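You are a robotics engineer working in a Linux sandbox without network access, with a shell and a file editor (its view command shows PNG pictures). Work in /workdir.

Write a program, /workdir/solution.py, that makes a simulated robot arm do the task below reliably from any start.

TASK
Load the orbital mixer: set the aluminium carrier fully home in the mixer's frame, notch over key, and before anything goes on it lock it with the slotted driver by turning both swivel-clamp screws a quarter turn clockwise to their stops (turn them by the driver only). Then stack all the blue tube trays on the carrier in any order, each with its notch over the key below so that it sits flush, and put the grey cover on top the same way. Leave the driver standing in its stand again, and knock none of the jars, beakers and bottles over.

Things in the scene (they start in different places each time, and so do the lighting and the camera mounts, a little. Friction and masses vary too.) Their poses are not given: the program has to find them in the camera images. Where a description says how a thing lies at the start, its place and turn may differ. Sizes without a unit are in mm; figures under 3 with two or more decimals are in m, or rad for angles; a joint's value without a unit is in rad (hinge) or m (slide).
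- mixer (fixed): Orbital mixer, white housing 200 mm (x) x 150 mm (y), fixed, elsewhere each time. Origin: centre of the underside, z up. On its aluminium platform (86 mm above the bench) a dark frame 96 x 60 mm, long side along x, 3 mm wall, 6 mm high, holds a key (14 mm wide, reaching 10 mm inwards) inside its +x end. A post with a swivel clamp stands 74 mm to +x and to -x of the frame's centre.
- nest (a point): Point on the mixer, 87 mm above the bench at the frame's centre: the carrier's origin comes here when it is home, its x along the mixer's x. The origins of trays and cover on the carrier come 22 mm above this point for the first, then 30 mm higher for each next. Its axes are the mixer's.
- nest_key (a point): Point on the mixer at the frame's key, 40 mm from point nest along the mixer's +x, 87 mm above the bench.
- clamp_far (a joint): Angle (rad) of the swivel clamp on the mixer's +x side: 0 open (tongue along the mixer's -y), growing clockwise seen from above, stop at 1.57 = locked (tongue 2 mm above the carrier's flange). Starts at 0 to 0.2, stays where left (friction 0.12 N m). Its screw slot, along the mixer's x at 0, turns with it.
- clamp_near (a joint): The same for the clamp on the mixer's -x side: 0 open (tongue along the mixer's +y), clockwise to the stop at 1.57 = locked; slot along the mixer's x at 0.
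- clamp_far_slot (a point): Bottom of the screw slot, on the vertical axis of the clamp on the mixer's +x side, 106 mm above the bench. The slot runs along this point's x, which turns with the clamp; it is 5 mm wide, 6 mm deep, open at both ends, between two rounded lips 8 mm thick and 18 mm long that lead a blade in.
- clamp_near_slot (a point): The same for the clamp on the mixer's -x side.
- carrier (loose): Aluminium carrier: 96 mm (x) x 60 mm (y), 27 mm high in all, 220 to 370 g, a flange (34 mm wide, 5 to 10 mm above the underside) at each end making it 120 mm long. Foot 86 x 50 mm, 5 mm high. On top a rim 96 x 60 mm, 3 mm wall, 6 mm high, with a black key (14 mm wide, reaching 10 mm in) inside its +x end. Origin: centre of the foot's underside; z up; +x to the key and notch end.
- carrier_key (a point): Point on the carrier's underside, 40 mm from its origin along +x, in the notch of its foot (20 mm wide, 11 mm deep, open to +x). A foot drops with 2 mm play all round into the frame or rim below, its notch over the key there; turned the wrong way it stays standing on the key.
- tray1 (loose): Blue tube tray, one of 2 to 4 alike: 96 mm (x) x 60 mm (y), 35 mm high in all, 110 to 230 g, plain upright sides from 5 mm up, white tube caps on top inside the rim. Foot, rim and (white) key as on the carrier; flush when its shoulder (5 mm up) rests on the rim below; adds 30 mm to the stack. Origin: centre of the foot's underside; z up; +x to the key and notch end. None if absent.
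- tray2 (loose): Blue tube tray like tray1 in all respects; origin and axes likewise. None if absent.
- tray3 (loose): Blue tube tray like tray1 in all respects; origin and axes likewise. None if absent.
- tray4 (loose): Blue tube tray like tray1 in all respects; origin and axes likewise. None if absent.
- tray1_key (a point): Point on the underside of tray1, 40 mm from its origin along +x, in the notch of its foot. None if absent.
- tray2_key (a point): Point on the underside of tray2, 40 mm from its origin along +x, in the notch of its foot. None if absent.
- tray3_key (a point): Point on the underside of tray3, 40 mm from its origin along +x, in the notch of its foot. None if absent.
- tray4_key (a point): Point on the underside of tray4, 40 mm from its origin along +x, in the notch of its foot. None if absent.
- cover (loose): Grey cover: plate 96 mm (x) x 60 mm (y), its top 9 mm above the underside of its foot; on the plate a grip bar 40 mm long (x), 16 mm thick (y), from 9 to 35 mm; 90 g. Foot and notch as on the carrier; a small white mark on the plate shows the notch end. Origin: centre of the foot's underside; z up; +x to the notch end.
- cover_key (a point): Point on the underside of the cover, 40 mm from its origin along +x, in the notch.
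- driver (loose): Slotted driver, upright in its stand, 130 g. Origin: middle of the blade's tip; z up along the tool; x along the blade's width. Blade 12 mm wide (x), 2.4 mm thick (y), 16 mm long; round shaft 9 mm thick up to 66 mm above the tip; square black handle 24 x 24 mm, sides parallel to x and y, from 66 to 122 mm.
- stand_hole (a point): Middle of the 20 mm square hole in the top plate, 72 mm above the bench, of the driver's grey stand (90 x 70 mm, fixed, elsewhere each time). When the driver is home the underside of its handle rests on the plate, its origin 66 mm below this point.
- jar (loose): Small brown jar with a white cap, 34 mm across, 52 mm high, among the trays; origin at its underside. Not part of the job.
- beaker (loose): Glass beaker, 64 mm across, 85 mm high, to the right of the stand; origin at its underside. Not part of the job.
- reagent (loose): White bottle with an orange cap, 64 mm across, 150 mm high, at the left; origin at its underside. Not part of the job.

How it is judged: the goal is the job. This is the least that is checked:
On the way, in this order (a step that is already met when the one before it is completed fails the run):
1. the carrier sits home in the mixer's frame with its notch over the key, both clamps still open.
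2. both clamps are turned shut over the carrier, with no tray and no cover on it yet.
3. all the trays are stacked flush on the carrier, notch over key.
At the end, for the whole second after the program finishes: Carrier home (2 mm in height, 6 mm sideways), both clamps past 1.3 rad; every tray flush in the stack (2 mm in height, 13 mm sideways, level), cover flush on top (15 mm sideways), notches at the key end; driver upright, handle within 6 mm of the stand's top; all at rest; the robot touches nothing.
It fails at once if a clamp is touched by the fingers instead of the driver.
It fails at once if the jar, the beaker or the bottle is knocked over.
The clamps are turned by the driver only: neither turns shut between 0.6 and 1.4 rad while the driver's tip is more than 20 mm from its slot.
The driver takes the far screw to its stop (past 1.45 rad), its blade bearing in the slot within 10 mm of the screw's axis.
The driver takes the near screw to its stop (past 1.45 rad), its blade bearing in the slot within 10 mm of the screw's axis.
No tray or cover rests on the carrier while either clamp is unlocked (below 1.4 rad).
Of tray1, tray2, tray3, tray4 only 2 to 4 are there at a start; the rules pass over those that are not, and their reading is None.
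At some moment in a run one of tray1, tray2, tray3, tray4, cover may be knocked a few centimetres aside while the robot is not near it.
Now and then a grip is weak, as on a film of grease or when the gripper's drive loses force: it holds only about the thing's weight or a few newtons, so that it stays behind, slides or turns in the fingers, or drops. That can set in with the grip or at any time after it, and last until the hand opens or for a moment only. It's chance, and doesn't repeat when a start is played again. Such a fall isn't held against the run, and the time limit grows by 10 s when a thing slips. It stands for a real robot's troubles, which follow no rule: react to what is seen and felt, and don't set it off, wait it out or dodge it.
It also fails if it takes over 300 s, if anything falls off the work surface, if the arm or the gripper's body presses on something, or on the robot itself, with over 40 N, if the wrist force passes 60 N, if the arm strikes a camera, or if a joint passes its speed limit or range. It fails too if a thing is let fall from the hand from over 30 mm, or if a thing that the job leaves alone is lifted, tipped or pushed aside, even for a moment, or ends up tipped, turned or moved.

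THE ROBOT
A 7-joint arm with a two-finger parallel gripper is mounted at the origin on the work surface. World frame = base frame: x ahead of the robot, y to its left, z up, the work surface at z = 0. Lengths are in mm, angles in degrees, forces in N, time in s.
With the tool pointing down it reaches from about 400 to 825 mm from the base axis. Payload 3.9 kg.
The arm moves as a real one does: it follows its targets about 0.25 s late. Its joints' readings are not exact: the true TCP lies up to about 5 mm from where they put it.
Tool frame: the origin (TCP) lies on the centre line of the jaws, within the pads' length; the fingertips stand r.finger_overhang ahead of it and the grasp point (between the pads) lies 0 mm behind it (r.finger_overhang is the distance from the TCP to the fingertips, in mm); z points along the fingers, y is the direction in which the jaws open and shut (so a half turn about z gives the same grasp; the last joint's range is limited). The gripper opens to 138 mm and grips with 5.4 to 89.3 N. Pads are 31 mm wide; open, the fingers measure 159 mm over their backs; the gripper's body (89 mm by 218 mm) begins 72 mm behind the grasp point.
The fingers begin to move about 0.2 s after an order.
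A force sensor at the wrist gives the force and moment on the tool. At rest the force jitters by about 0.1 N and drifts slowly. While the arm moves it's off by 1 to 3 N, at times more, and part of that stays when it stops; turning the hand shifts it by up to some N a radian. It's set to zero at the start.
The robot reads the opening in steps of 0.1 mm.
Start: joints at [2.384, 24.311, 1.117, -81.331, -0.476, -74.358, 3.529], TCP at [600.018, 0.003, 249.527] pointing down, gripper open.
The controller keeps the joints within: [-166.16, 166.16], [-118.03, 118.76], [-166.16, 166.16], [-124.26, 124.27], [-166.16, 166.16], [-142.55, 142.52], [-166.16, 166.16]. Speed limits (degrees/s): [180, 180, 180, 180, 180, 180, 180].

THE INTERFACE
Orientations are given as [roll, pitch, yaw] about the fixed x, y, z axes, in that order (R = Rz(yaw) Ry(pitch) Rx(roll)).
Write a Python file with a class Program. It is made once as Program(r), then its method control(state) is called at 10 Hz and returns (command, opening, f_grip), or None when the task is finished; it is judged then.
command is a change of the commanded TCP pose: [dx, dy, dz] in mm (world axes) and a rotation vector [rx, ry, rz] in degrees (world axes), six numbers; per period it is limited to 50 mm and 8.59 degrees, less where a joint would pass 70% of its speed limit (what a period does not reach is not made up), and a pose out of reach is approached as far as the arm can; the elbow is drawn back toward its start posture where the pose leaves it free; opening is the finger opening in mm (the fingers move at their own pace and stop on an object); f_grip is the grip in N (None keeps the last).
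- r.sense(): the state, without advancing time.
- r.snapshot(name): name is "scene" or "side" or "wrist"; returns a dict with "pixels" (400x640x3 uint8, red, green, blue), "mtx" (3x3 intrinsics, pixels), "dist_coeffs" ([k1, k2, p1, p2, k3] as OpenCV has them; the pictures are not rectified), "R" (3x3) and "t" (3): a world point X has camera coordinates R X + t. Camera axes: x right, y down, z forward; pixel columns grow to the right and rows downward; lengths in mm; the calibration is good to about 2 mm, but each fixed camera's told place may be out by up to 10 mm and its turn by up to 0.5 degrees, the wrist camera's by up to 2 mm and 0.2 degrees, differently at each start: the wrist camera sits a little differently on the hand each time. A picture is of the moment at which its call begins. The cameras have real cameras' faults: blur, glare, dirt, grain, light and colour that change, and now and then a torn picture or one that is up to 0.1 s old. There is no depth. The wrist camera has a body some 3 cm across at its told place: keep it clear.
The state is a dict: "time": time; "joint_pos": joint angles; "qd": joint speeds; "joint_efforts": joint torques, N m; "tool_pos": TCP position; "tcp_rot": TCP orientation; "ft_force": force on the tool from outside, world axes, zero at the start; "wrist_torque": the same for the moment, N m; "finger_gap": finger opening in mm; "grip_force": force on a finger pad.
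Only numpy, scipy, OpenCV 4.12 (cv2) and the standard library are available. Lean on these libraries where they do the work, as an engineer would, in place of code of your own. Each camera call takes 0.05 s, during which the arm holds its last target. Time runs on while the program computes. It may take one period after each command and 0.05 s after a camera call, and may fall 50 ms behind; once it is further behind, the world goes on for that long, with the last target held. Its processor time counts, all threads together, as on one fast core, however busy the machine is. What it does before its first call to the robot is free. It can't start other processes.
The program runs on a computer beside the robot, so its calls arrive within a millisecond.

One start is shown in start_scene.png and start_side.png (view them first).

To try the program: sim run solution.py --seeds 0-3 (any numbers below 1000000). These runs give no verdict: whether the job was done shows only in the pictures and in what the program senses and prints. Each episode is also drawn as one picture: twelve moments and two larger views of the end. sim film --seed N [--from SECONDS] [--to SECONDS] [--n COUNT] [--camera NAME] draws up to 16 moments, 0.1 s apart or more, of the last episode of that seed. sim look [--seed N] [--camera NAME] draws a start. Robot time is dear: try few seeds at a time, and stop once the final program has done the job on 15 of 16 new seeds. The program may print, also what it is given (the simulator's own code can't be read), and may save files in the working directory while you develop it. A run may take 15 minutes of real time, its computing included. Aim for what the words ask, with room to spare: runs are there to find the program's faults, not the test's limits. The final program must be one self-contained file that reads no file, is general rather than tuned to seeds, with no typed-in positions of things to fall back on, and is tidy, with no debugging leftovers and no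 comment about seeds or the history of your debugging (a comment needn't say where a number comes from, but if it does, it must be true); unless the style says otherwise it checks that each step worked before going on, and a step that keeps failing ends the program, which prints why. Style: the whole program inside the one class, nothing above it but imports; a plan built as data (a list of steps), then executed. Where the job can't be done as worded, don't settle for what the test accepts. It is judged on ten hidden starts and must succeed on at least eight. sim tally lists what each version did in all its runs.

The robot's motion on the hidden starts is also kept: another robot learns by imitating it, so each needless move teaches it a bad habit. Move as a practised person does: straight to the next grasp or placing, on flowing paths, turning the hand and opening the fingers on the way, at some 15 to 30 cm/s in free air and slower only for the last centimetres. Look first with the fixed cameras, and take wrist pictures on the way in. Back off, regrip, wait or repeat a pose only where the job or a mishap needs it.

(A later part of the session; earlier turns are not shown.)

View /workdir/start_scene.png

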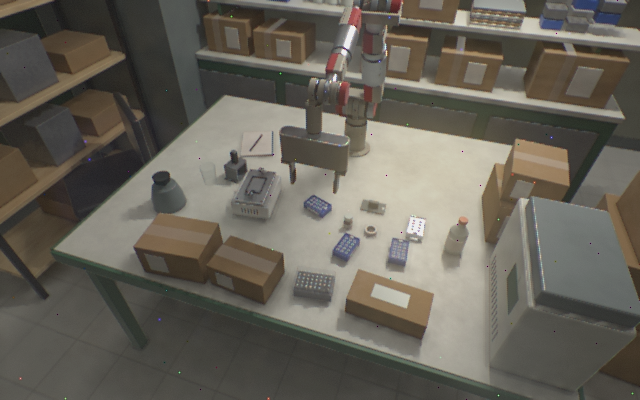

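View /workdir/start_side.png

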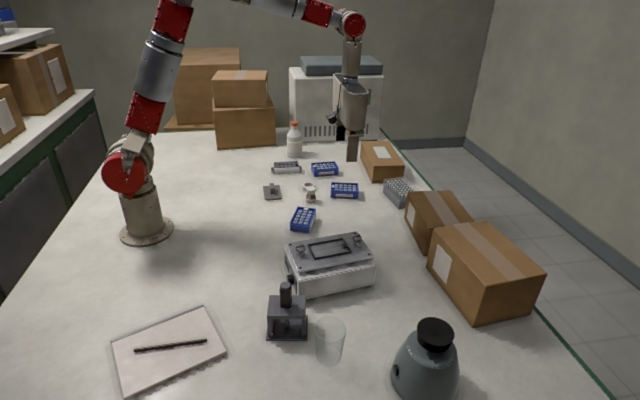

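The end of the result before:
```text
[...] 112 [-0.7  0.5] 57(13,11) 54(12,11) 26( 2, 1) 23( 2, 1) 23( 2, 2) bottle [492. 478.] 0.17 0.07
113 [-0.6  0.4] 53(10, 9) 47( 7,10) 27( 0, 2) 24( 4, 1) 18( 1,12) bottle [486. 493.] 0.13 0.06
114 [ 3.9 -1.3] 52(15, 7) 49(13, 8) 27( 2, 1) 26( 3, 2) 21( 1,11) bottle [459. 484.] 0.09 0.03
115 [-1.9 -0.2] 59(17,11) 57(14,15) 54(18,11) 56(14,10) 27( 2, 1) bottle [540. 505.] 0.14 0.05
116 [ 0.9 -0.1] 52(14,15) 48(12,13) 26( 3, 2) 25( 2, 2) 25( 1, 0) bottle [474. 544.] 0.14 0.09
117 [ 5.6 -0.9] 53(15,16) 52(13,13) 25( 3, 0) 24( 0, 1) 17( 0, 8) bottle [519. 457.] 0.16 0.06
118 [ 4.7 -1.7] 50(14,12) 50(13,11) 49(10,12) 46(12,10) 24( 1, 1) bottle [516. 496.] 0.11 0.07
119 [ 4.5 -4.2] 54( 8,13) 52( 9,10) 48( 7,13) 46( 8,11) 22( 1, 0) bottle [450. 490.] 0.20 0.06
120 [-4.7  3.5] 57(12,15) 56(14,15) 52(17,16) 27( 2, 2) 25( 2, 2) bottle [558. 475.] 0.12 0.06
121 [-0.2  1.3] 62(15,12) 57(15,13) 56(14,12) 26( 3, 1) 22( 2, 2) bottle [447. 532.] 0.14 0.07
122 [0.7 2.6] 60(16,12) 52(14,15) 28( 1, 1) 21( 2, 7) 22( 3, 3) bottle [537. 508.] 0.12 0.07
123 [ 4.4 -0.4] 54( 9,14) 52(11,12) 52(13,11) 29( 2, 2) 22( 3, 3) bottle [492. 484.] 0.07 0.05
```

```bash
cd /workdir && export OMP_NUM_THREADS=1 OPENBLAS_NUM_THREADS=1 && python3 - <<'E'
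import sys; sys.path.insert(0,'dev')
from ed import *
sub('''            plan = cv2.blur(cv2.morphologyEx(plan, cv2.MORPH_CLOSE, np.ones((7, 7))), (15, 15))
            blue.append(cv2.morphologyEx(np.maximum(plan, 0), cv2.MORPH_TOPHAT, np.ones((45, 45))))
''','''            blue.append(cv2.blur(cv2.morphologyEx(plan, cv2.MORPH_CLOSE, np.ones((7, 7))), (15, 15)).clip(0))
''')
E
cat > dev/off4.py <<'E'
import sys,glob,numpy as np
sys.path.insert(0,'dev'); from off2 import *
from multiprocessing import Pool
def f(i):
    p,d=mk(i); V=p.fixed_views(3); p.register(V)
    p.stack.append(p.add("mixer", p.best_spot(p.bench_scores(V, "mixer"))[0]))
    b=p.blueness(V); s,y=p.bench_scores(V,'tray'); out=[]
    for k in range(5):
        pose,best=p.best_spot((s+b.mean(0),y),apart=75); out.append('%2.0f'%(100*best))
        if best<.4: break
        p.add('tray',pose)
    out.append('gate %2.0f'%(100*p.best_spot((b.max(0),y))[1]))
    v=V[0]
    bench = p.plan_pixels(v, p.bench[0][::8], p.bench[1][::8], 0)
    white = np.median(p.sample(v.rgb, bench).reshape(-1,3), axis=0) + 1
    r,g,bl=cv2.split(cv2.GaussianBlur(v.rgb,(0,0),.8)/white)
    o=''
    for img in (r-bl,p.tint(v)):
        plan=p.sample(img,p.plan_pixels(v,*p.bench,141))
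        sc=cv2.blur(cv2.morphologyEx(plan.clip(0),cv2.MORPH_TOPHAT,np.ones((19,19))),(7,7))
        q,a=p.best_spot((sc,0*sc)); q2,a2=p.best_spot((sc,0*sc),[q],45); o+=' | %s %.2f %.2f %s'%(q[:2,3],a,a2,q2[:2,3])
    return '%3d %-26s'%(i,' '.join(out))+o
if __name__=='__main__':
    for l in Pool(4).map(f,list(range(16))+list(range(100,124))): print(l)
E
python3 dev/off4.py
```

```text
  0 69 67 67 64 26 gate 18     | [456. 523.] 0.47 0.16 [408.  34.] | [459. 520.] 0.21 0.10 [405.  34.]
  1 67 60 57 26 gate 14        | [582. 499.] 0.61 0.18 [555. 598.] | [582. 499.] 0.30 0.13 [558. 598.]
  2 68 66 53 29 gate 18        | [507. 493.] 0.30 0.11 [ 411. -119.] | [510. 493.] 0.12 0.06 [ 408. -122.]
  3 65 64 60 26 gate 16        | [501. 493.] 0.61 0.15 [552. 577.] | [504. 493.] 0.30 0.15 [558. 583.]
  4 67 55 54 54 27 gate 10     | [540. 490.] 0.47 0.14 [ 372. -125.] | [540. 490.] 0.26 0.10 [ 459. -137.]
  5 70 68 67 66 29 gate 16     | [546. 505.] 0.60 0.13 [534. 580.] | [546. 502.] 0.29 0.11 [537. 580.]
  6 57 55 54 53 29 gate 14     | [588. 463.] 0.42 0.12 [ 405. -125.] | [588. 463.] 0.21 0.08 [ 405. -125.]
  7 70 64 64 63 26 gate 13     | [468. 508.] 0.49 0.11 [543. 598.] | [468. 508.] 0.27 0.07 [546. 598.]
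  8 69 67 67 66 29 gate 15     | [501. 553.] 0.30 0.18 [498.  43.] | [504. 553.] 0.20 0.12 [495.  43.]
  9 62 57 31 gate 16           | [531. 532.] 0.45 0.14 [ 399. -131.] | [534. 529.] 0.22 0.10 [546. 598.]
 10 63 62 61 60 30 gate 16     | [483. 505.] 0.44 0.15 [480.  46.] | [486. 505.] 0.19 0.10 [519. 598.]
 11 72 68 29 gate 16           | [510. 517.] 0.47 0.16 [534. 571.] | [513. 517.] 0.27 0.12 [537. 577.]
 12 68 66 65 27 gate 16        | [513. 499.] 0.43 0.14 [495. 580.] | [516. 499.] 0.24 0.07 [504. 598.]
 13 71 61 28 gate  8           | [513. 529.] 0.55 0.20 [483.  46.] | [516. 529.] 0.27 0.13 [483.  46.]
 14 74 72 71 70 31 gate 18     | [456. 517.] 0.54 0.15 [480.  49.] | [456. 517.] 0.33 0.09 [546. 595.]
 15 66 59 59 31 gate 13        | [504. 493.] 0.48 0.09 [ 411. -170.] | [507. 493.] 0.29 0.06 [ 411. -167.]
100 71 68 27 gate 17           | [549. 484.] 0.43 0.10 [ 510. -122.] | [552. 484.] 0.28 0.08 [ 486. -125.]
101 67 67 65 29 gate 14        | [516. 532.] 0.43 0.14 [492.  46.] | [519. 532.] 0.28 0.09 [483.  46.]
102 64 57 55 50 32 gate 11     | [558. 475.] 0.26 0.20 [540. 568.] | [543. 574.] 0.16 0.15 [561. 475.]
103 64 63 62 56 28 gate 18     | [558. 496.] 0.42 0.08 [525. 586.] | [561. 496.] 0.16 0.05 [ 357. -131.]
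104 66 63 25 gate 13           | [510. 532.] 0.36 0.15 [642. 127.] | [510. 532.] 0.24 0.10 [642. 127.]
105 69 62 27 gate 10           | [492. 499.] 0.59 0.15 [ 408. -152.] | [495. 499.] 0.29 0.10 [534. 580.]
106 65 64 62 29 gate 15        | [513. 514.] 0.59 0.12 [477.  34.] | [516. 514.] 0.32 0.07 [480.  37.]
107 62 61 27 gate 24           | [459. 505.] 0.47 0.13 [552. 577.] | [462. 505.] 0.27 0.11 [558. 580.]
108 74 71 68 67 29 gate 20     | [516. 502.] 0.51 0.13 [ 768. -284.] | [519. 499.] 0.29 0.08 [ 378. -158.]
109 64 63 28 gate 16           | [489. 514.] 0.26 0.20 [411.  43.] | [489. 514.] 0.19 0.17 [408.  43.]
110 70 66 27 gate 20           | [582. 511.] 0.43 0.15 [429.  43.] | [585. 511.] 0.27 0.11 [426.  43.]
111 71 70 27 gate 19           | [561. 460.] 0.44 0.12 [603. 112.] | [561. 460.] 0.27 0.10 [ 402. -152.]
112 69 66 28 gate 15           | [486. 475.] 0.53 0.15 [567. 577.] | [486. 475.] 0.29 0.09 [567. 580.]
113 64 57 28 gate 25           | [492. 496.] 0.43 0.18 [ 444. -131.] | [495. 496.] 0.25 0.13 [ 447. -131.]
114 64 60 28 gate 13           | [447. 484.] 0.42 0.11 [597. 133.] | [447. 484.] 0.20 0.06 [495. 598.]
115 75 72 70 68 28 gate 17     | [531. 505.] 0.49 0.18 [543. 574.] | [531. 505.] 0.27 0.12 [546. 574.]
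116 67 61 28 gate 22           | [468. 541.] 0.45 0.11 [ 390. -134.] | [471. 541.] 0.20 0.07 [420.  31.]
117 69 66 27 gate 13           | [507. 457.] 0.54 0.10 [603.  94.] | [510. 457.] 0.31 0.07 [ 435. -131.]
118 63 63 62 59 26 gate 16     | [525. 493.] 0.27 0.14 [ 408. -158.] | [528. 493.] 0.16 0.11 [546. 580.]
119 64 61 59 55 23 gate 21     | [441. 487.] 0.46 0.09 [528. 574.] | [444. 487.] 0.25 0.06 [501. 577.]
120 71 70 69 29 gate 19        | [546. 472.] 0.39 0.19 [552. 571.] | [549. 472.] 0.26 0.15 [558. 574.]
121 76 71 69 28 gate 13        | [453. 535.] 0.50 0.19 [549. 598.] | [453. 535.] 0.28 0.13 [552. 598.]
122 74 68 29 gate 19           | [528. 505.] 0.44 0.10 [507.  52.] | [528. 505.] 0.22 0.06 [507.  52.]
123 66 65 64 33 gate 13        | [483. 481.] 0.34 0.09 [ 366. -125.] | [486. 481.] 0.15 0.05 [ 366. -125.]
```

```bash
cd /workdir && export OMP_NUM_THREADS=1 OPENBLAS_NUM_THREADS=1 && python3 - <<'E'
import sys; sys.path.insert(0,'dev')
from ed import *
sub('''        return (red - blue) / (red + blue + 0.3)
''','''        return red - blue
''')
sub('100 + 60 * np.maximum(self.tint(view), 0.1)','100 + 40 * np.maximum(self.tint(view), 0.15)')
sub('''        for kind in ("stand", "bottle"):
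            self.add(kind, self.best_spot(self.bench_scores(views, kind))[0])
''','''        self.add("stand", self.best_spot(self.bench_scores(views, "stand"))[0])
        orange = self.sample(self.tint(views[0]), self.plan_pixels(views[0], *self.bench, 141)).clip(0)
        cap = cv2.blur(cv2.morphologyEx(orange, cv2.MORPH_TOPHAT, np.ones((19, 19))), (7, 7))
        self.add("bottle", self.best_spot((cap, 0 * cap))[0])
''')
sub('if best < 0.35:','if best < 0.41:')
E
python3 dev/off4.py | cut -c1-32 | paste - - - ; cat dev/cal.py | head -30; for r in 7 8 9 10 11 12 13 14; do python3 dev/show.py $r 0 99 | grep -e "found bottle" -e "sight bottle" | cut -c1-70 | head -4; done
```

```text
  0 81 79 79 75 27 gate 24     |	  1 75 67 63 26 gate 17        |	  2 78 76 63 30 gate 26        |
  3 74 74 68 32 gate 29        |	  4 75 60 60 60 28 gate 13     |	  5 80 79 77 75 30 gate 21     |
  6 63 62 61 59 29 gate 20     |	  7 78 74 74 73 26 gate 19     |	  8 77 75 75 73 32 gate 21     |
  9 71 67 32 gate 21           |	 10 74 73 72 72 32 gate 21     |	 11 82 73 29 gate 27           |
 12 81 78 75 27 gate 26        |	 13 80 70 28 gate 13           |	 14 86 83 80 76 32 gate 26     |
 15 71 68 67 31 gate 18        |	100 83 81 28 gate 25           |	101 77 77 75 31 gate 21        |
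102 71 65 64 57 35 gate 19     |	103 77 76 75 69 34 gate 25     |	104 74 71 25 gate 22           |
105 81 73 30 gate 14           |	106 73 71 69 29 gate 24        |	107 70 68 27 gate 29           |
108 86 82 80 79 29 gate 27     |	109 71 68 30 gate 23           |	110 80 73 29 gate 26           |
111 82 80 28 gate 29           |	112 79 74 29 gate 20           |	113 71 62 31 gate 32           |
114 75 71 32 gate 20           |	115 88 83 82 79 29 gate 23     |	116 78 74 32 gate 30           |
117 79 76 27 gate 20           |	118 75 74 73 71 27 gate 23     |	119 75 71 68 62 29 gate 36     |
120 83 82 78 29 gate 28        |	121 85 81 79 29 gate 18        |	122 88 81 30 gate 24           |
123 79 76 73 34 gate 19        |		
import sys; sys.path.insert(0,'.'); sys.path.insert(0,'dev')
import numpy as np,cv2
from pic import load,pix
from solution import Program
from scipy.optimize import least_squares
np.set_printoptions(precision=2,suppress=True,linewidth=200)
class R:
    finger_overhang=11.
    def sense(s): return s.st
    def snapshot(s,n): return s.c
p=Program(R()); D={}
def run(r):
    if r not in D: D[r]=load(r)
    return D[r]
def V(r,k):
    d=run(r); n,st,c=d['shots'][k]; p.r.st=st; p.r.c=dict(c,pixels=pix(c)); p.mount=np.array([x for x in d['notes'] if x[2]=='mount'][0][3:]); return p.wrist_view()
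def draw(v,h=None):
    px,ac,f,us,res=p.dbg; ok=p.sample(v.clear,px[None])[0]>0; c=(px[ok].max(0)+px[ok].min(0))/2; h=h or max(np.ptp(px[ok],axis=0).max()*.6,20); s=237/h
    im=cv2.warpAffine(v.rgb,np.array([[s,0,237-s*c[0]],[0,s,237-s*c[1]]]),(474,474),flags=cv2.INTER_CUBIC); im=(255*(im/np.percentile(im,99.5)).clip(0,1)**.7).astype(np.uint8)
    for a,u,r,o in zip(px,us,res,ok): cv2.circle(im,tuple(int(k) for k in (a-c)*s+237),2,(0,255,0) if u and abs(r)<.9 else (255,0,0) if o else (0,0,255),-1)
    return im
def sheet(ims,cols=4):
    ims=list(ims)
    while len(ims)%cols: ims.append(ims[0]*0)
    cv2.imwrite('pics/z.png',np.vstack([np.hstack(ims[cols*k:cols*k+cols]) for k in range(len(ims)//cols)])[...,::-1])
def calib(name,make,x0,groups,zs=10.):
    "groups: (pose4, views, in_hand)"
    x=np.r_[x0,np.concatenate([g[0] for g in groups])].astype(float); n=len(x0); xi=x.copy(); w=np.full(len(x),.1); w[n+2::4]=zs
    T=lambda x,gi,v:(v.hand if groups[gi][2] else np.eye(4))@p.pose(*x[n+4*gi:n+4*gi+4])
    for reach in (4,3,3,2,2,2):
0.10 #8 found bottle 507.00 490.00 0.00 0.00
12.09 #40 sight bottle 0.50 203.35 496.77 498.76 1.68 -0.00 -0.00 -0.0
12.34 #41 sight bottle 0.45 125.57 497.06 498.54 1.68 0.00 -0.00 0.00 
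0.10 #8 found bottle 477.00 505.00 0.00 0.00
11.53 #38 sight bottle 0.54 214.54 481.70 501.12 -1.24 0.00 -0.00 0.00
11.78 #39 sight bottle 0.54 199.77 481.28 500.66 -1.24 0.00 -0.00 0.00
0.10 #8 found bottle 474.00 511.00 0.00 0.00
0.10 #8 found bottle 492.00 556.00 0.00 0.00
0.10 #8 found bottle 522.00 517.00 0.00 0.00
50.54 #136 sight bottle 0.42 135.81 525.26 533.67 1.46 0.00 0.00 0.00 
0.10 #8 found bottle 525.00 532.00 0.00 0.00
4.60 #16 sight bottle 0.42 161.16 539.49 526.05 1.34 0.00 -0.00 0.00 0
5.10 #18 sight bottle 0.42 126.53 539.46 525.94 1.34 0.00 -0.00 0.00 0
0.10 #8 found bottle 486.00 517.00 0.00 0.00
0.10 #8 found bottle 552.00 490.00 0.00 0.00
4.17 #15 sight bottle 0.33 307.11 558.14 492.70 -0.70 -0.00 0.00 0.00 
4.67 #17 sight bottle 0.21 94.47 556.32 493.90 -0.70 0.00 -0.00 -0.00
```

```bash
cd /workdir && export OMP_NUM_THREADS=1 OPENBLAS_NUM_THREADS=1 && sed -i 's/if best < 0.41:/if best < 0.46:/' solution.py && cat > dev/bias.py <<'E'
import sys,numpy as np
sys.path.insert(0,'dev'); from off2 import *; from pic import load
np.set_printoptions(precision=0,suppress=True,linewidth=200)
for r,s in ((7,3),(8,10),(9,7),(10,8),(11,11),(12,9),(13,12),(14,4)):
    p,d=mk(s); p.survey(); L=load(r); out=[]
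    for t in p.things:
        S=[n for n in L['notes'] if n[2]=='sight' and n[3]==t.kind and n[4]>(.4 if t.kind=='bottle' else .7) and np.hypot(n[6]-t.pose[0,3],n[7]-t.pose[1,3])<45]
        if S: out.append('%s@%.0f %s'%(t.kind[:4],S[0][0],np.array(S[0][6:8])-t.pose[:2,3]))
    print(r,*out)
E
python3 dev/bias.py; python3 dev/pic.py 0,0,640,400 4 9:{13..16} 14:{14..17} 10:{13..16}
```

View /workdir/pics/z.png

```text
7 mixe@3 [-5.  0.] tray@3 [-7.  1.] tray@58 [-8.  4.] tray@50 [-6.  5.] bott@12 [-4.  6.] driv@27 [-3.  1.] carr@4 [-6.  7.] cove@8 [-8.  5.]
8 mixe@3 [ -6. -11.] tray@77 [ 34. -19.] tray@3 [-8. -6.] tray@3 [-7. -8.] tray@57 [-7. -9.] stan@22 [ -3. -11.] bott@12 [-1. -4.] driv@22 [ -3. -10.] carr@4 [-9. -7.] cove@87 [-10.  -9.]
9 mixe@3 [ 9. -3.] tray@3 [ 8. -5.] tray@3 [ 8. -3.] tray@68 [-29. -25.] tray@61 [ 6. -3.] stan@18 [10. -6.] driv@18 [12. -6.] carr@4 [ 9. -7.] cove@93 [10. -4.]
10 tray@7 [-20.   6.] tray@3 [-16.   7.] tray@55 [-11.   6.] stan@14 [-9.  3.] driv@14 [-9.  3.] carr@4 [-19.   3.] cove@25 [-13.   1.]
11 tray@38 [ 6. 13.] tray@2 [ 5. 13.] stan@13 [1. 8.] bott@51 [15. 17.] driv@13 [3. 8.] carr@4 [ 6. 12.]
12 mixe@3 [ 0. -3.] tray@4 [-1. -4.] tray@3 [ 0. -4.] stan@15 [ 3. -2.] bott@5 [ 8. -6.] driv@15 [ 2. -2.] carr@5 [-2. -3.]
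13 tray@2 [-15.   2.] tray@38 [-14.   0.] tray@46 [-13.   1.] driv@15 [-5. -0.] carr@2 [-17.   4.]
14 mixe@11 [14.  9.] tray@3 [14.  6.] tray@3 [13.  4.] tray@70 [15.  7.] tray@5 [15.  3.] stan@16 [11.  5.] driv@16 [13.  5.] carr@4 [14.  4.] cove@80 [11.  4.]
```

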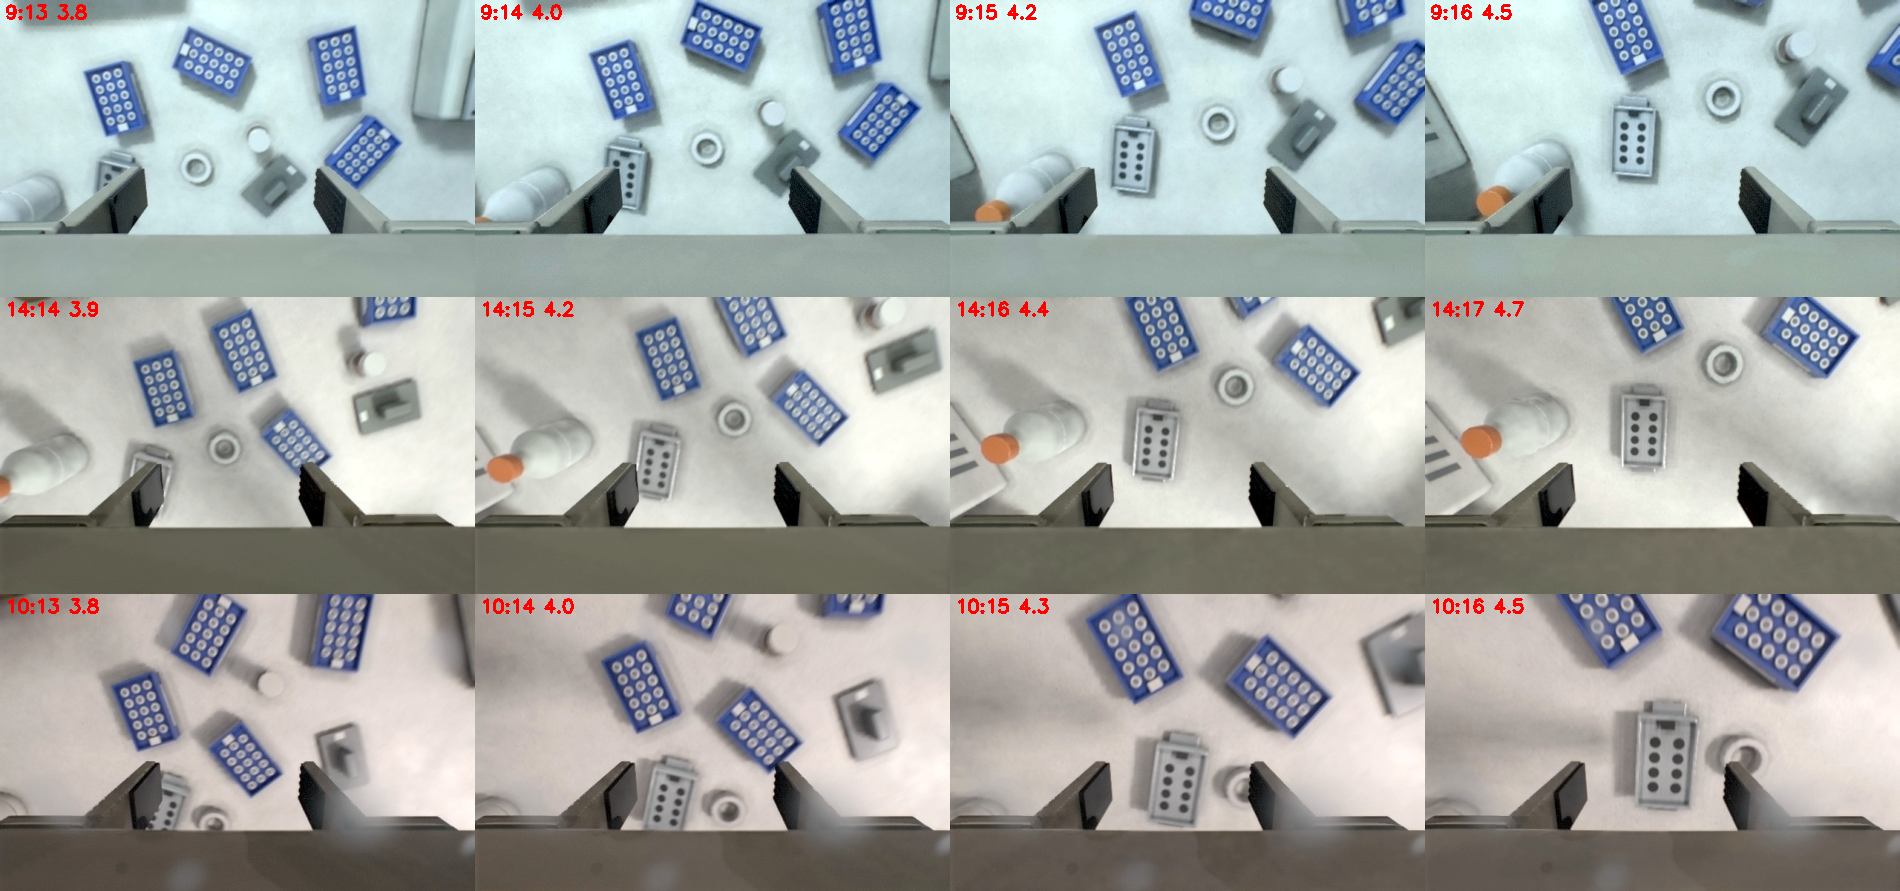

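```bash
cd /workdir && export OMP_NUM_THREADS=1 OPENBLAS_NUM_THREADS=1 && cat > dev/cap.py <<'E'
import sys; sys.path.insert(0,'dev')
from cal import *
C=[(7,40,497,498.6),(7,41,497,498.6),(8,38,481.5,501),(8,39,481.5,501),(9,16,480,505),(11,136,525,533),(12,16,539.5,526),(12,18,539.5,526),(14,15,557,493),(14,16,557,493),(14,17,557,493),(14,18,557,493)]
Vs=[V(r,k) for r,k,_,_ in C]
def go(v,x,y):
    xs,ys=x+np.arange(-21,22,3.),y+np.arange(-21,22,3.); s=p.scores(v,'bottle',xs,ys,1,[0])[0]; i,j=np.unravel_index(s.argmax(),s.shape)
    return p.fit(v,'bottle',p.pose(xs[i],ys[j],1),[4,4,.05,.01,.01,.01])
for dia in (32,34,36,38):
  for top,bot in ((150,132),(150,126),(150,138)):
    p.models['bottle']=p.edge_points([("disc",0,0,dia,dia,top,bot,1,1)])
    print(dia,top,bot,np.array([go(v,*c[2:])[1] for v,c in zip(Vs,C)]))
p.models['bottle']=p.edge_points([("disc",0,0,35,35,150,132,1,1)]); ims=[]
for v,c in zip(Vs,C): print(go(v,*c[2:])[0][:2,3],end=' '); ims.append(draw(v,45))
sheet(ims)
E
python3 dev/cap.py
```

View /workdir/pics/z.png

```text
32 150 132 [0.33 0.33 0.37 0.37 0.5  0.5  0.29 0.29 0.33 0.29 0.33 0.21]
32 150 126 [0.37 0.42 0.37 0.37 0.4  0.55 0.29 0.29 0.33 0.25 0.33 0.25]
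32 150 138 [0.37 0.37 0.37 0.29 0.73 0.46 0.33 0.29 0.46 0.37 0.29 0.42]
34 150 132 [0.29 0.25 0.33 0.25 0.5  0.42 0.21 0.17 0.25 0.21 0.21 0.12]
34 150 126 [0.29 0.25 0.25 0.21 0.67 0.55 0.21 0.17 0.25 0.21 0.21 0.25]
34 150 138 [0.33 0.29 0.33 0.25 0.55 0.38 0.21 0.25 0.33 0.25 0.25 0.21]
36 150 132 [0.25 0.17 0.21 0.21 0.56 0.45 0.21 0.21 0.21 0.17 0.17 0.21]
36 150 126 [0.25 0.17 0.21 0.21 0.45 0.45 0.21 0.21 0.21 0.17 0.17 0.21]
36 150 138 [0.25 0.25 0.21 0.21 0.6  0.33 0.17 0.17 0.33 0.25 0.25 0.29]
38 150 132 [0.21 0.21 0.25 0.12 0.44 0.27 0.17 0.17 0.17 0.17 0.17 0.21]
38 150 126 [0.21 0.21 0.25 0.12 0.5  0.36 0.17 0.17 0.17 0.17 0.17 0.21]
38 150 138 [0.1  0.17 0.25 0.12 0.67 0.33 0.17 0.   0.25 0.25 0.21 0.17]
[497.27 495.5 ] [496.44 495.35] [481.15 495.56] [480.63 496.03] [472.69 506.14] [522.07 537.79] [538.13 524.55] [538.1  524.17] [555.01 490.86] [556.96 490.2 ] [557.19 490.14] [557.21 490.45]
```

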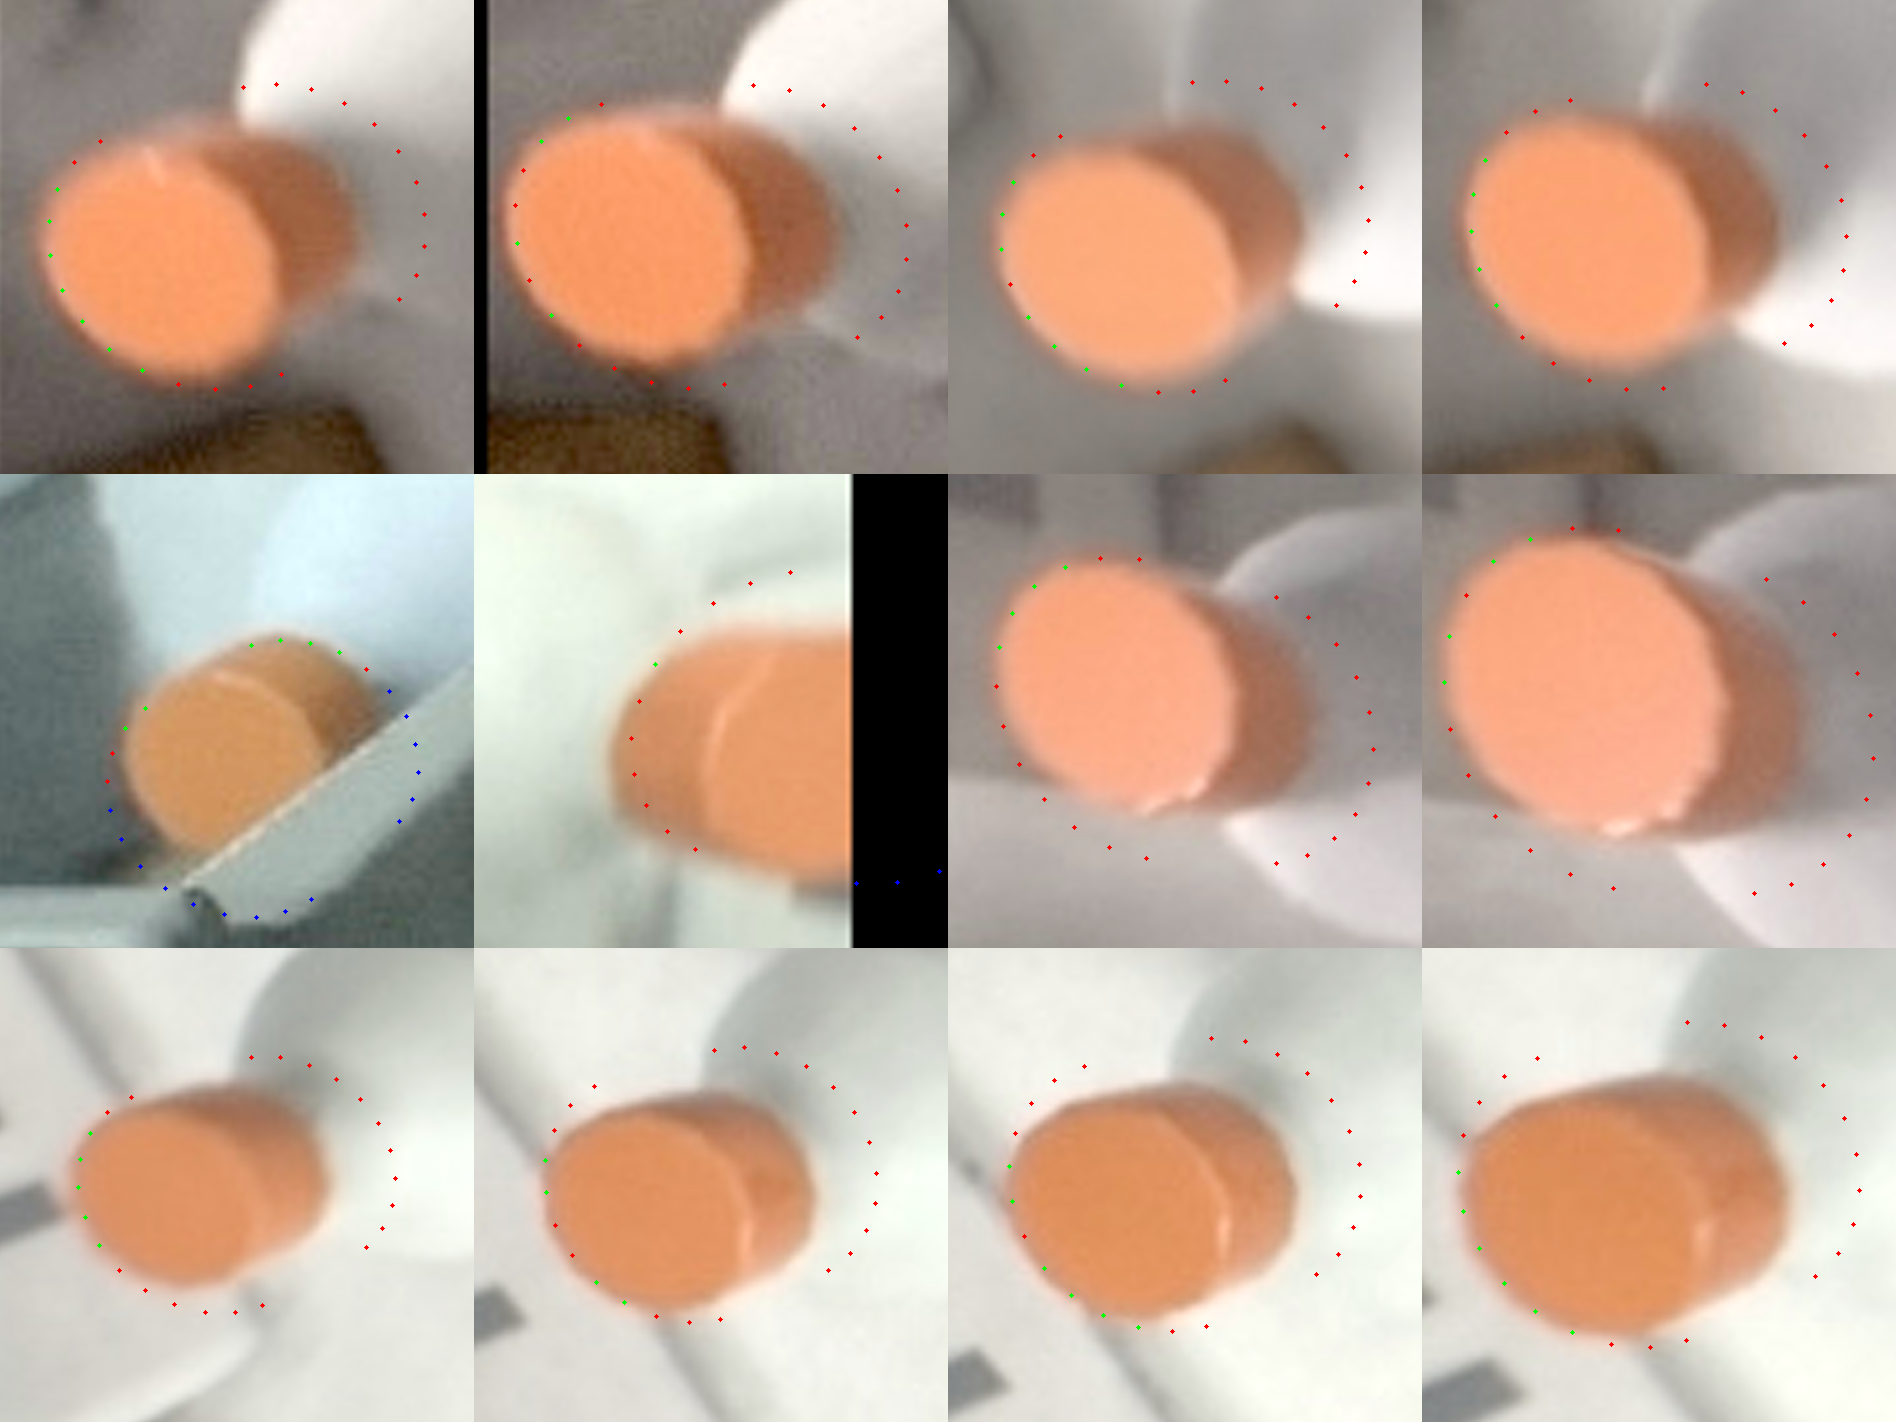

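```bash
cd /workdir && export OMP_NUM_THREADS=1 OPENBLAS_NUM_THREADS=1 && sed -i 's/for dia in (32,34,36,38)/for dia in (26,27,28,29,30)/; s/((150,132),(150,126),(150,138))/((150,132),(150,135),(150,138))/; s/0,0,35,35,150,132/0,0,28,28,150,135/' dev/cap.py && python3 dev/cap.py
```

```text
26 150 132 [0.5  0.41 0.46 0.5  0.75 0.75 0.42 0.33 0.67 0.75 0.75 0.79]
26 150 135 [0.42 0.32 0.33 0.42 0.67 0.62 0.5  0.37 0.62 0.62 0.42 0.46]
26 150 138 [0.42 0.27 0.37 0.5  0.69 0.64 0.46 0.46 0.46 0.46 0.33 0.33]
27 150 132 [0.42 0.52 0.5  0.5  0.75 0.75 0.42 0.33 0.54 0.62 0.54 0.62]
27 150 135 [0.5  0.48 0.37 0.37 0.75 0.62 0.5  0.46 0.87 0.75 0.83 0.75]
27 150 138 [0.42 0.41 0.42 0.46 0.69 0.62 0.5  0.46 0.62 0.54 0.5  0.54]
28 150 132 [0.42 0.45 0.46 0.37 0.75 0.67 0.54 0.54 0.54 0.5  0.54 0.46]
28 150 135 [0.62 0.61 0.58 0.58 0.75 0.77 0.54 0.5  0.79 0.83 0.92 0.79]
28 150 138 [0.42 0.52 0.54 0.54 0.75 0.69 0.58 0.5  0.75 0.67 0.75 0.67]
29 150 132 [0.46 0.48 0.46 0.46 0.64 0.67 0.54 0.54 0.5  0.46 0.54 0.46]
29 150 135 [0.5  0.52 0.54 0.58 0.75 0.77 0.54 0.54 0.5  0.46 0.46 0.5 ]
29 150 138 [0.5  0.58 0.58 0.54 0.67 0.69 0.58 0.54 0.67 0.71 0.79 0.75]
30 150 132 [0.54 0.48 0.5  0.42 0.7  0.58 0.5  0.37 0.33 0.33 0.42 0.37]
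30 150 135 [0.54 0.39 0.54 0.37 0.82 0.5  0.46 0.46 0.33 0.37 0.42 0.37]
30 150 138 [0.71 0.67 0.62 0.37 0.91 0.62 0.46 0.42 0.62 0.62 0.5  0.62]
[497.17 499.53] [497.09 499.39] [481.88 499.72] [481.73 499.62] [477.83 503.98] [522.85 529.83] [540.23 527.6 ] [539.89 527.5 ] [557.47 494.49] [557.74 494.47] [557.62 494.5 ] [557.83 494.59]
```

```bash
cd /workdir && export OMP_NUM_THREADS=1 OPENBLAS_NUM_THREADS=1 && python3 - <<'E'
import sys; sys.path.insert(0,'dev')
from ed import *
sub('("disc", 0, 0, 32, 32, 150, 132, 1, 1)','("disc", 0, 0, 28.5, 28.5, 150, 136, 1, 1)')
sub('*self.bench, 141)','*self.bench, 144)')
sub('''        thing.sightings = (thing.sightings + [(coords, error)])''','''        if thing.seen < 0 and kind != "driver":
            self.align(coords[:2] - thing.pose[:2, 3], thing)
        thing.sightings = (thing.sightings + [(coords, error)])''')
sub('''    def merge(self, sightings):''','''    def align(self, error, thing):
        """Correct what only the fixed cameras have seen by the error they showed on other things."""
        if np.linalg.norm(error) < 30:
            before = np.median(self.errors or [(0, 0)], axis=0)
            self.errors.append(before + error)
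            for other in self.things:
                if other.seen < 0 and other is not thing and other.kind not in self.clutter:
                    other.pose[:2, 3] += np.median(self.errors, axis=0) - before

    def merge(self, sightings):''')
sub('''self.mount, self.centring, self.state, self.clutter = np.zeros(3), {}, None, {}''','''self.mount, self.centring, self.errors, self.state, self.clutter = np.zeros(3), {}, [], None, {}''')
E
cat > dev/flip.py <<'E'
import sys; sys.path.insert(0,'dev')
from cal import *
for r in range(7,15):
    o=''
    for n in run(r)['notes']:
        if n[2]=='sight' and n[3]=='mixer':
            v=V(r,n[1]); P=p.pose(*n[6:10]); f=lambda P:p.fit(v,'mixer',P,[4,4,4,4,.01,.01])[1]
            o+=' %.0fs y%.0f %.2f/%.2f'%(n[0],n[9],f(P),f(P@p.pose(yaw=180)))
    print(r,o)
E
python3 dev/flip.py
```

```text
7  3s y3 0.87/0.79 22s y3 0.70/0.66 22s y3 0.55/0.50 22s y2 0.51/0.52
8  3s y-10 0.71/0.59 17s y-10 0.61/0.61 17s y-10 0.70/0.66 17s y-10 0.59/0.61
9  3s y-8 0.80/0.73 13s y-7 0.58/0.53 14s y-8 0.60/0.51 14s y-8 0.55/0.57
10  3s y8 0.64/0.56 9s y8 0.60/0.55 9s y8 0.58/0.57 9s y8 0.51/0.51
11  3s y-13 0.68/0.65 8s y-13 0.54/0.48 8s y-14 0.65/0.52 9s y-13 0.53/0.47
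12  3s y8 0.93/0.84 9s y8 0.72/0.66 10s y8 0.74/0.70 10s y8 0.54/0.55
13  10s y-9 0.57/0.50 11s y-9 0.53/0.50 11s y-9 0.51/0.55
14  11s y-12 0.63/0.58 11s y-12 0.67/0.64 11s y-12 0.53/0.49
```

```bash
cd /workdir && export OMP_NUM_THREADS=1 OPENBLAS_NUM_THREADS=1 && cat > dev/mix.py <<'E'
import sys; sys.path.insert(0,'dev')
from cal import *
from types import SimpleNamespace as NS
ims=[]
for r in (8,11,13,14):
    N=run(r)['notes']; S=[n for n in N if n[2]=='sight' and n[3]=='mixer' and n[0]>6][-3:]
    for n in S:
        v=V(r,n[1]); h=[m for m in N if m[2]=='held' and m[1]==n[1]][0]; p.hide(v,NS(kind='carrier',pose=v.hand@p.pose(*h[4:8])))
        P=p.pose(*n[6:10]); a=p.fit(v,'platform',P,[4,4,4,4,.01,.01]); b=p.fit(v,'mixer',P,[4,4,4,4,.01,.01]); ims.append(draw(v))
        print(r,n[1],'%.2f speed %.0f'%(n[4],n[5]),'mixer %.2f vis %.2f'%(b[1],p.visible(v,'mixer',P)),p.coords(b[0])[:4],'platform %.2f vis %.2f'%(a[1],p.visible(v,'platform',P)),p.coords(a[0])[:4])
    print('  final',p.coords(run(r)['things'][0][1])[:4])
sheet(ims,3)
E
python3 dev/mix.py
```

View /workdir/pics/z.png

```text
8 55 0.64 speed 248 mixer 0.61 vis 0.76 [ 534.5  -228.57    2.15   -9.64] platform 0.60 vis 0.50 [ 534.28 -229.77    2.22   -9.89]
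8 56 0.74 speed 254 mixer 0.70 vis 0.81 [ 534.31 -229.22    1.49   -9.78] platform 0.46 vis 0.59 [ 534.06 -229.06    2.45   -9.88]
8 57 0.72 speed 207 mixer 0.73 vis 0.58 [ 534.12 -229.44    1.19   -9.79] platform 0.72 vis 0.53 [ 533.79 -229.58    3.14   -9.79]
  final [ 534.1  -230.18    1.83   -9.89]
11 30 0.54 speed 282 mixer 0.54 vis 0.79 [ 561.99 -202.59    2.45  -13.2 ] platform 0.64 vis 0.56 [ 560.8  -202.78    3.75  -13.57]
11 31 0.61 speed 257 mixer 0.66 vis 0.72 [ 563.11 -201.32    5.71  -13.5 ] platform 0.63 vis 0.41 [ 560.44 -203.04    1.93  -13.55]
11 32 0.64 speed 220 mixer 0.62 vis 0.58 [ 562.07 -203.39   -1.05  -13.46] platform 0.52 vis 0.54 [ 561.22 -204.06    2.74  -13.04]
  final [ 561.48 -203.58    1.72  -13.3 ]
13 34 0.54 speed 273 mixer 0.57 vis 0.62 [ 507.01 -265.18    1.19   -8.7 ] platform 0.64 vis 0.41 [ 506.19 -266.92    1.11   -9.42]
13 35 0.53 speed 320 mixer 0.53 vis 0.84 [ 507.34 -265.      1.26   -9.24] platform 0.67 vis 0.66 [ 507.72 -265.54    3.12   -9.24]
13 36 0.57 speed 292 mixer 0.61 vis 0.65 [ 507.66 -264.48    1.86   -9.35] platform 0.73 vis 0.53 [ 507.14 -264.77    6.18   -8.96]
  final [ 507.53 -265.97    2.54   -9.03]
14 38 0.62 speed 292 mixer 0.63 vis 0.81 [ 581.34 -286.55    2.88  -11.45] platform 0.64 vis 0.59 [ 580.66 -287.41    2.63  -11.82]
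14 39 0.72 speed 249 mixer 0.68 vis 0.71 [ 580.7  -287.43    0.7   -11.81] platform 0.58 vis 0.39 [ 580.58 -287.59    2.45  -11.71]
14 40 0.73 speed 202 mixer 0.69 vis 0.57 [ 580.71 -287.92    0.26  -11.77] platform 0.81 vis 0.53 [ 580.53 -287.61    1.24  -11.76]
  final [ 580.19 -288.03    1.16  -11.7 ]
```

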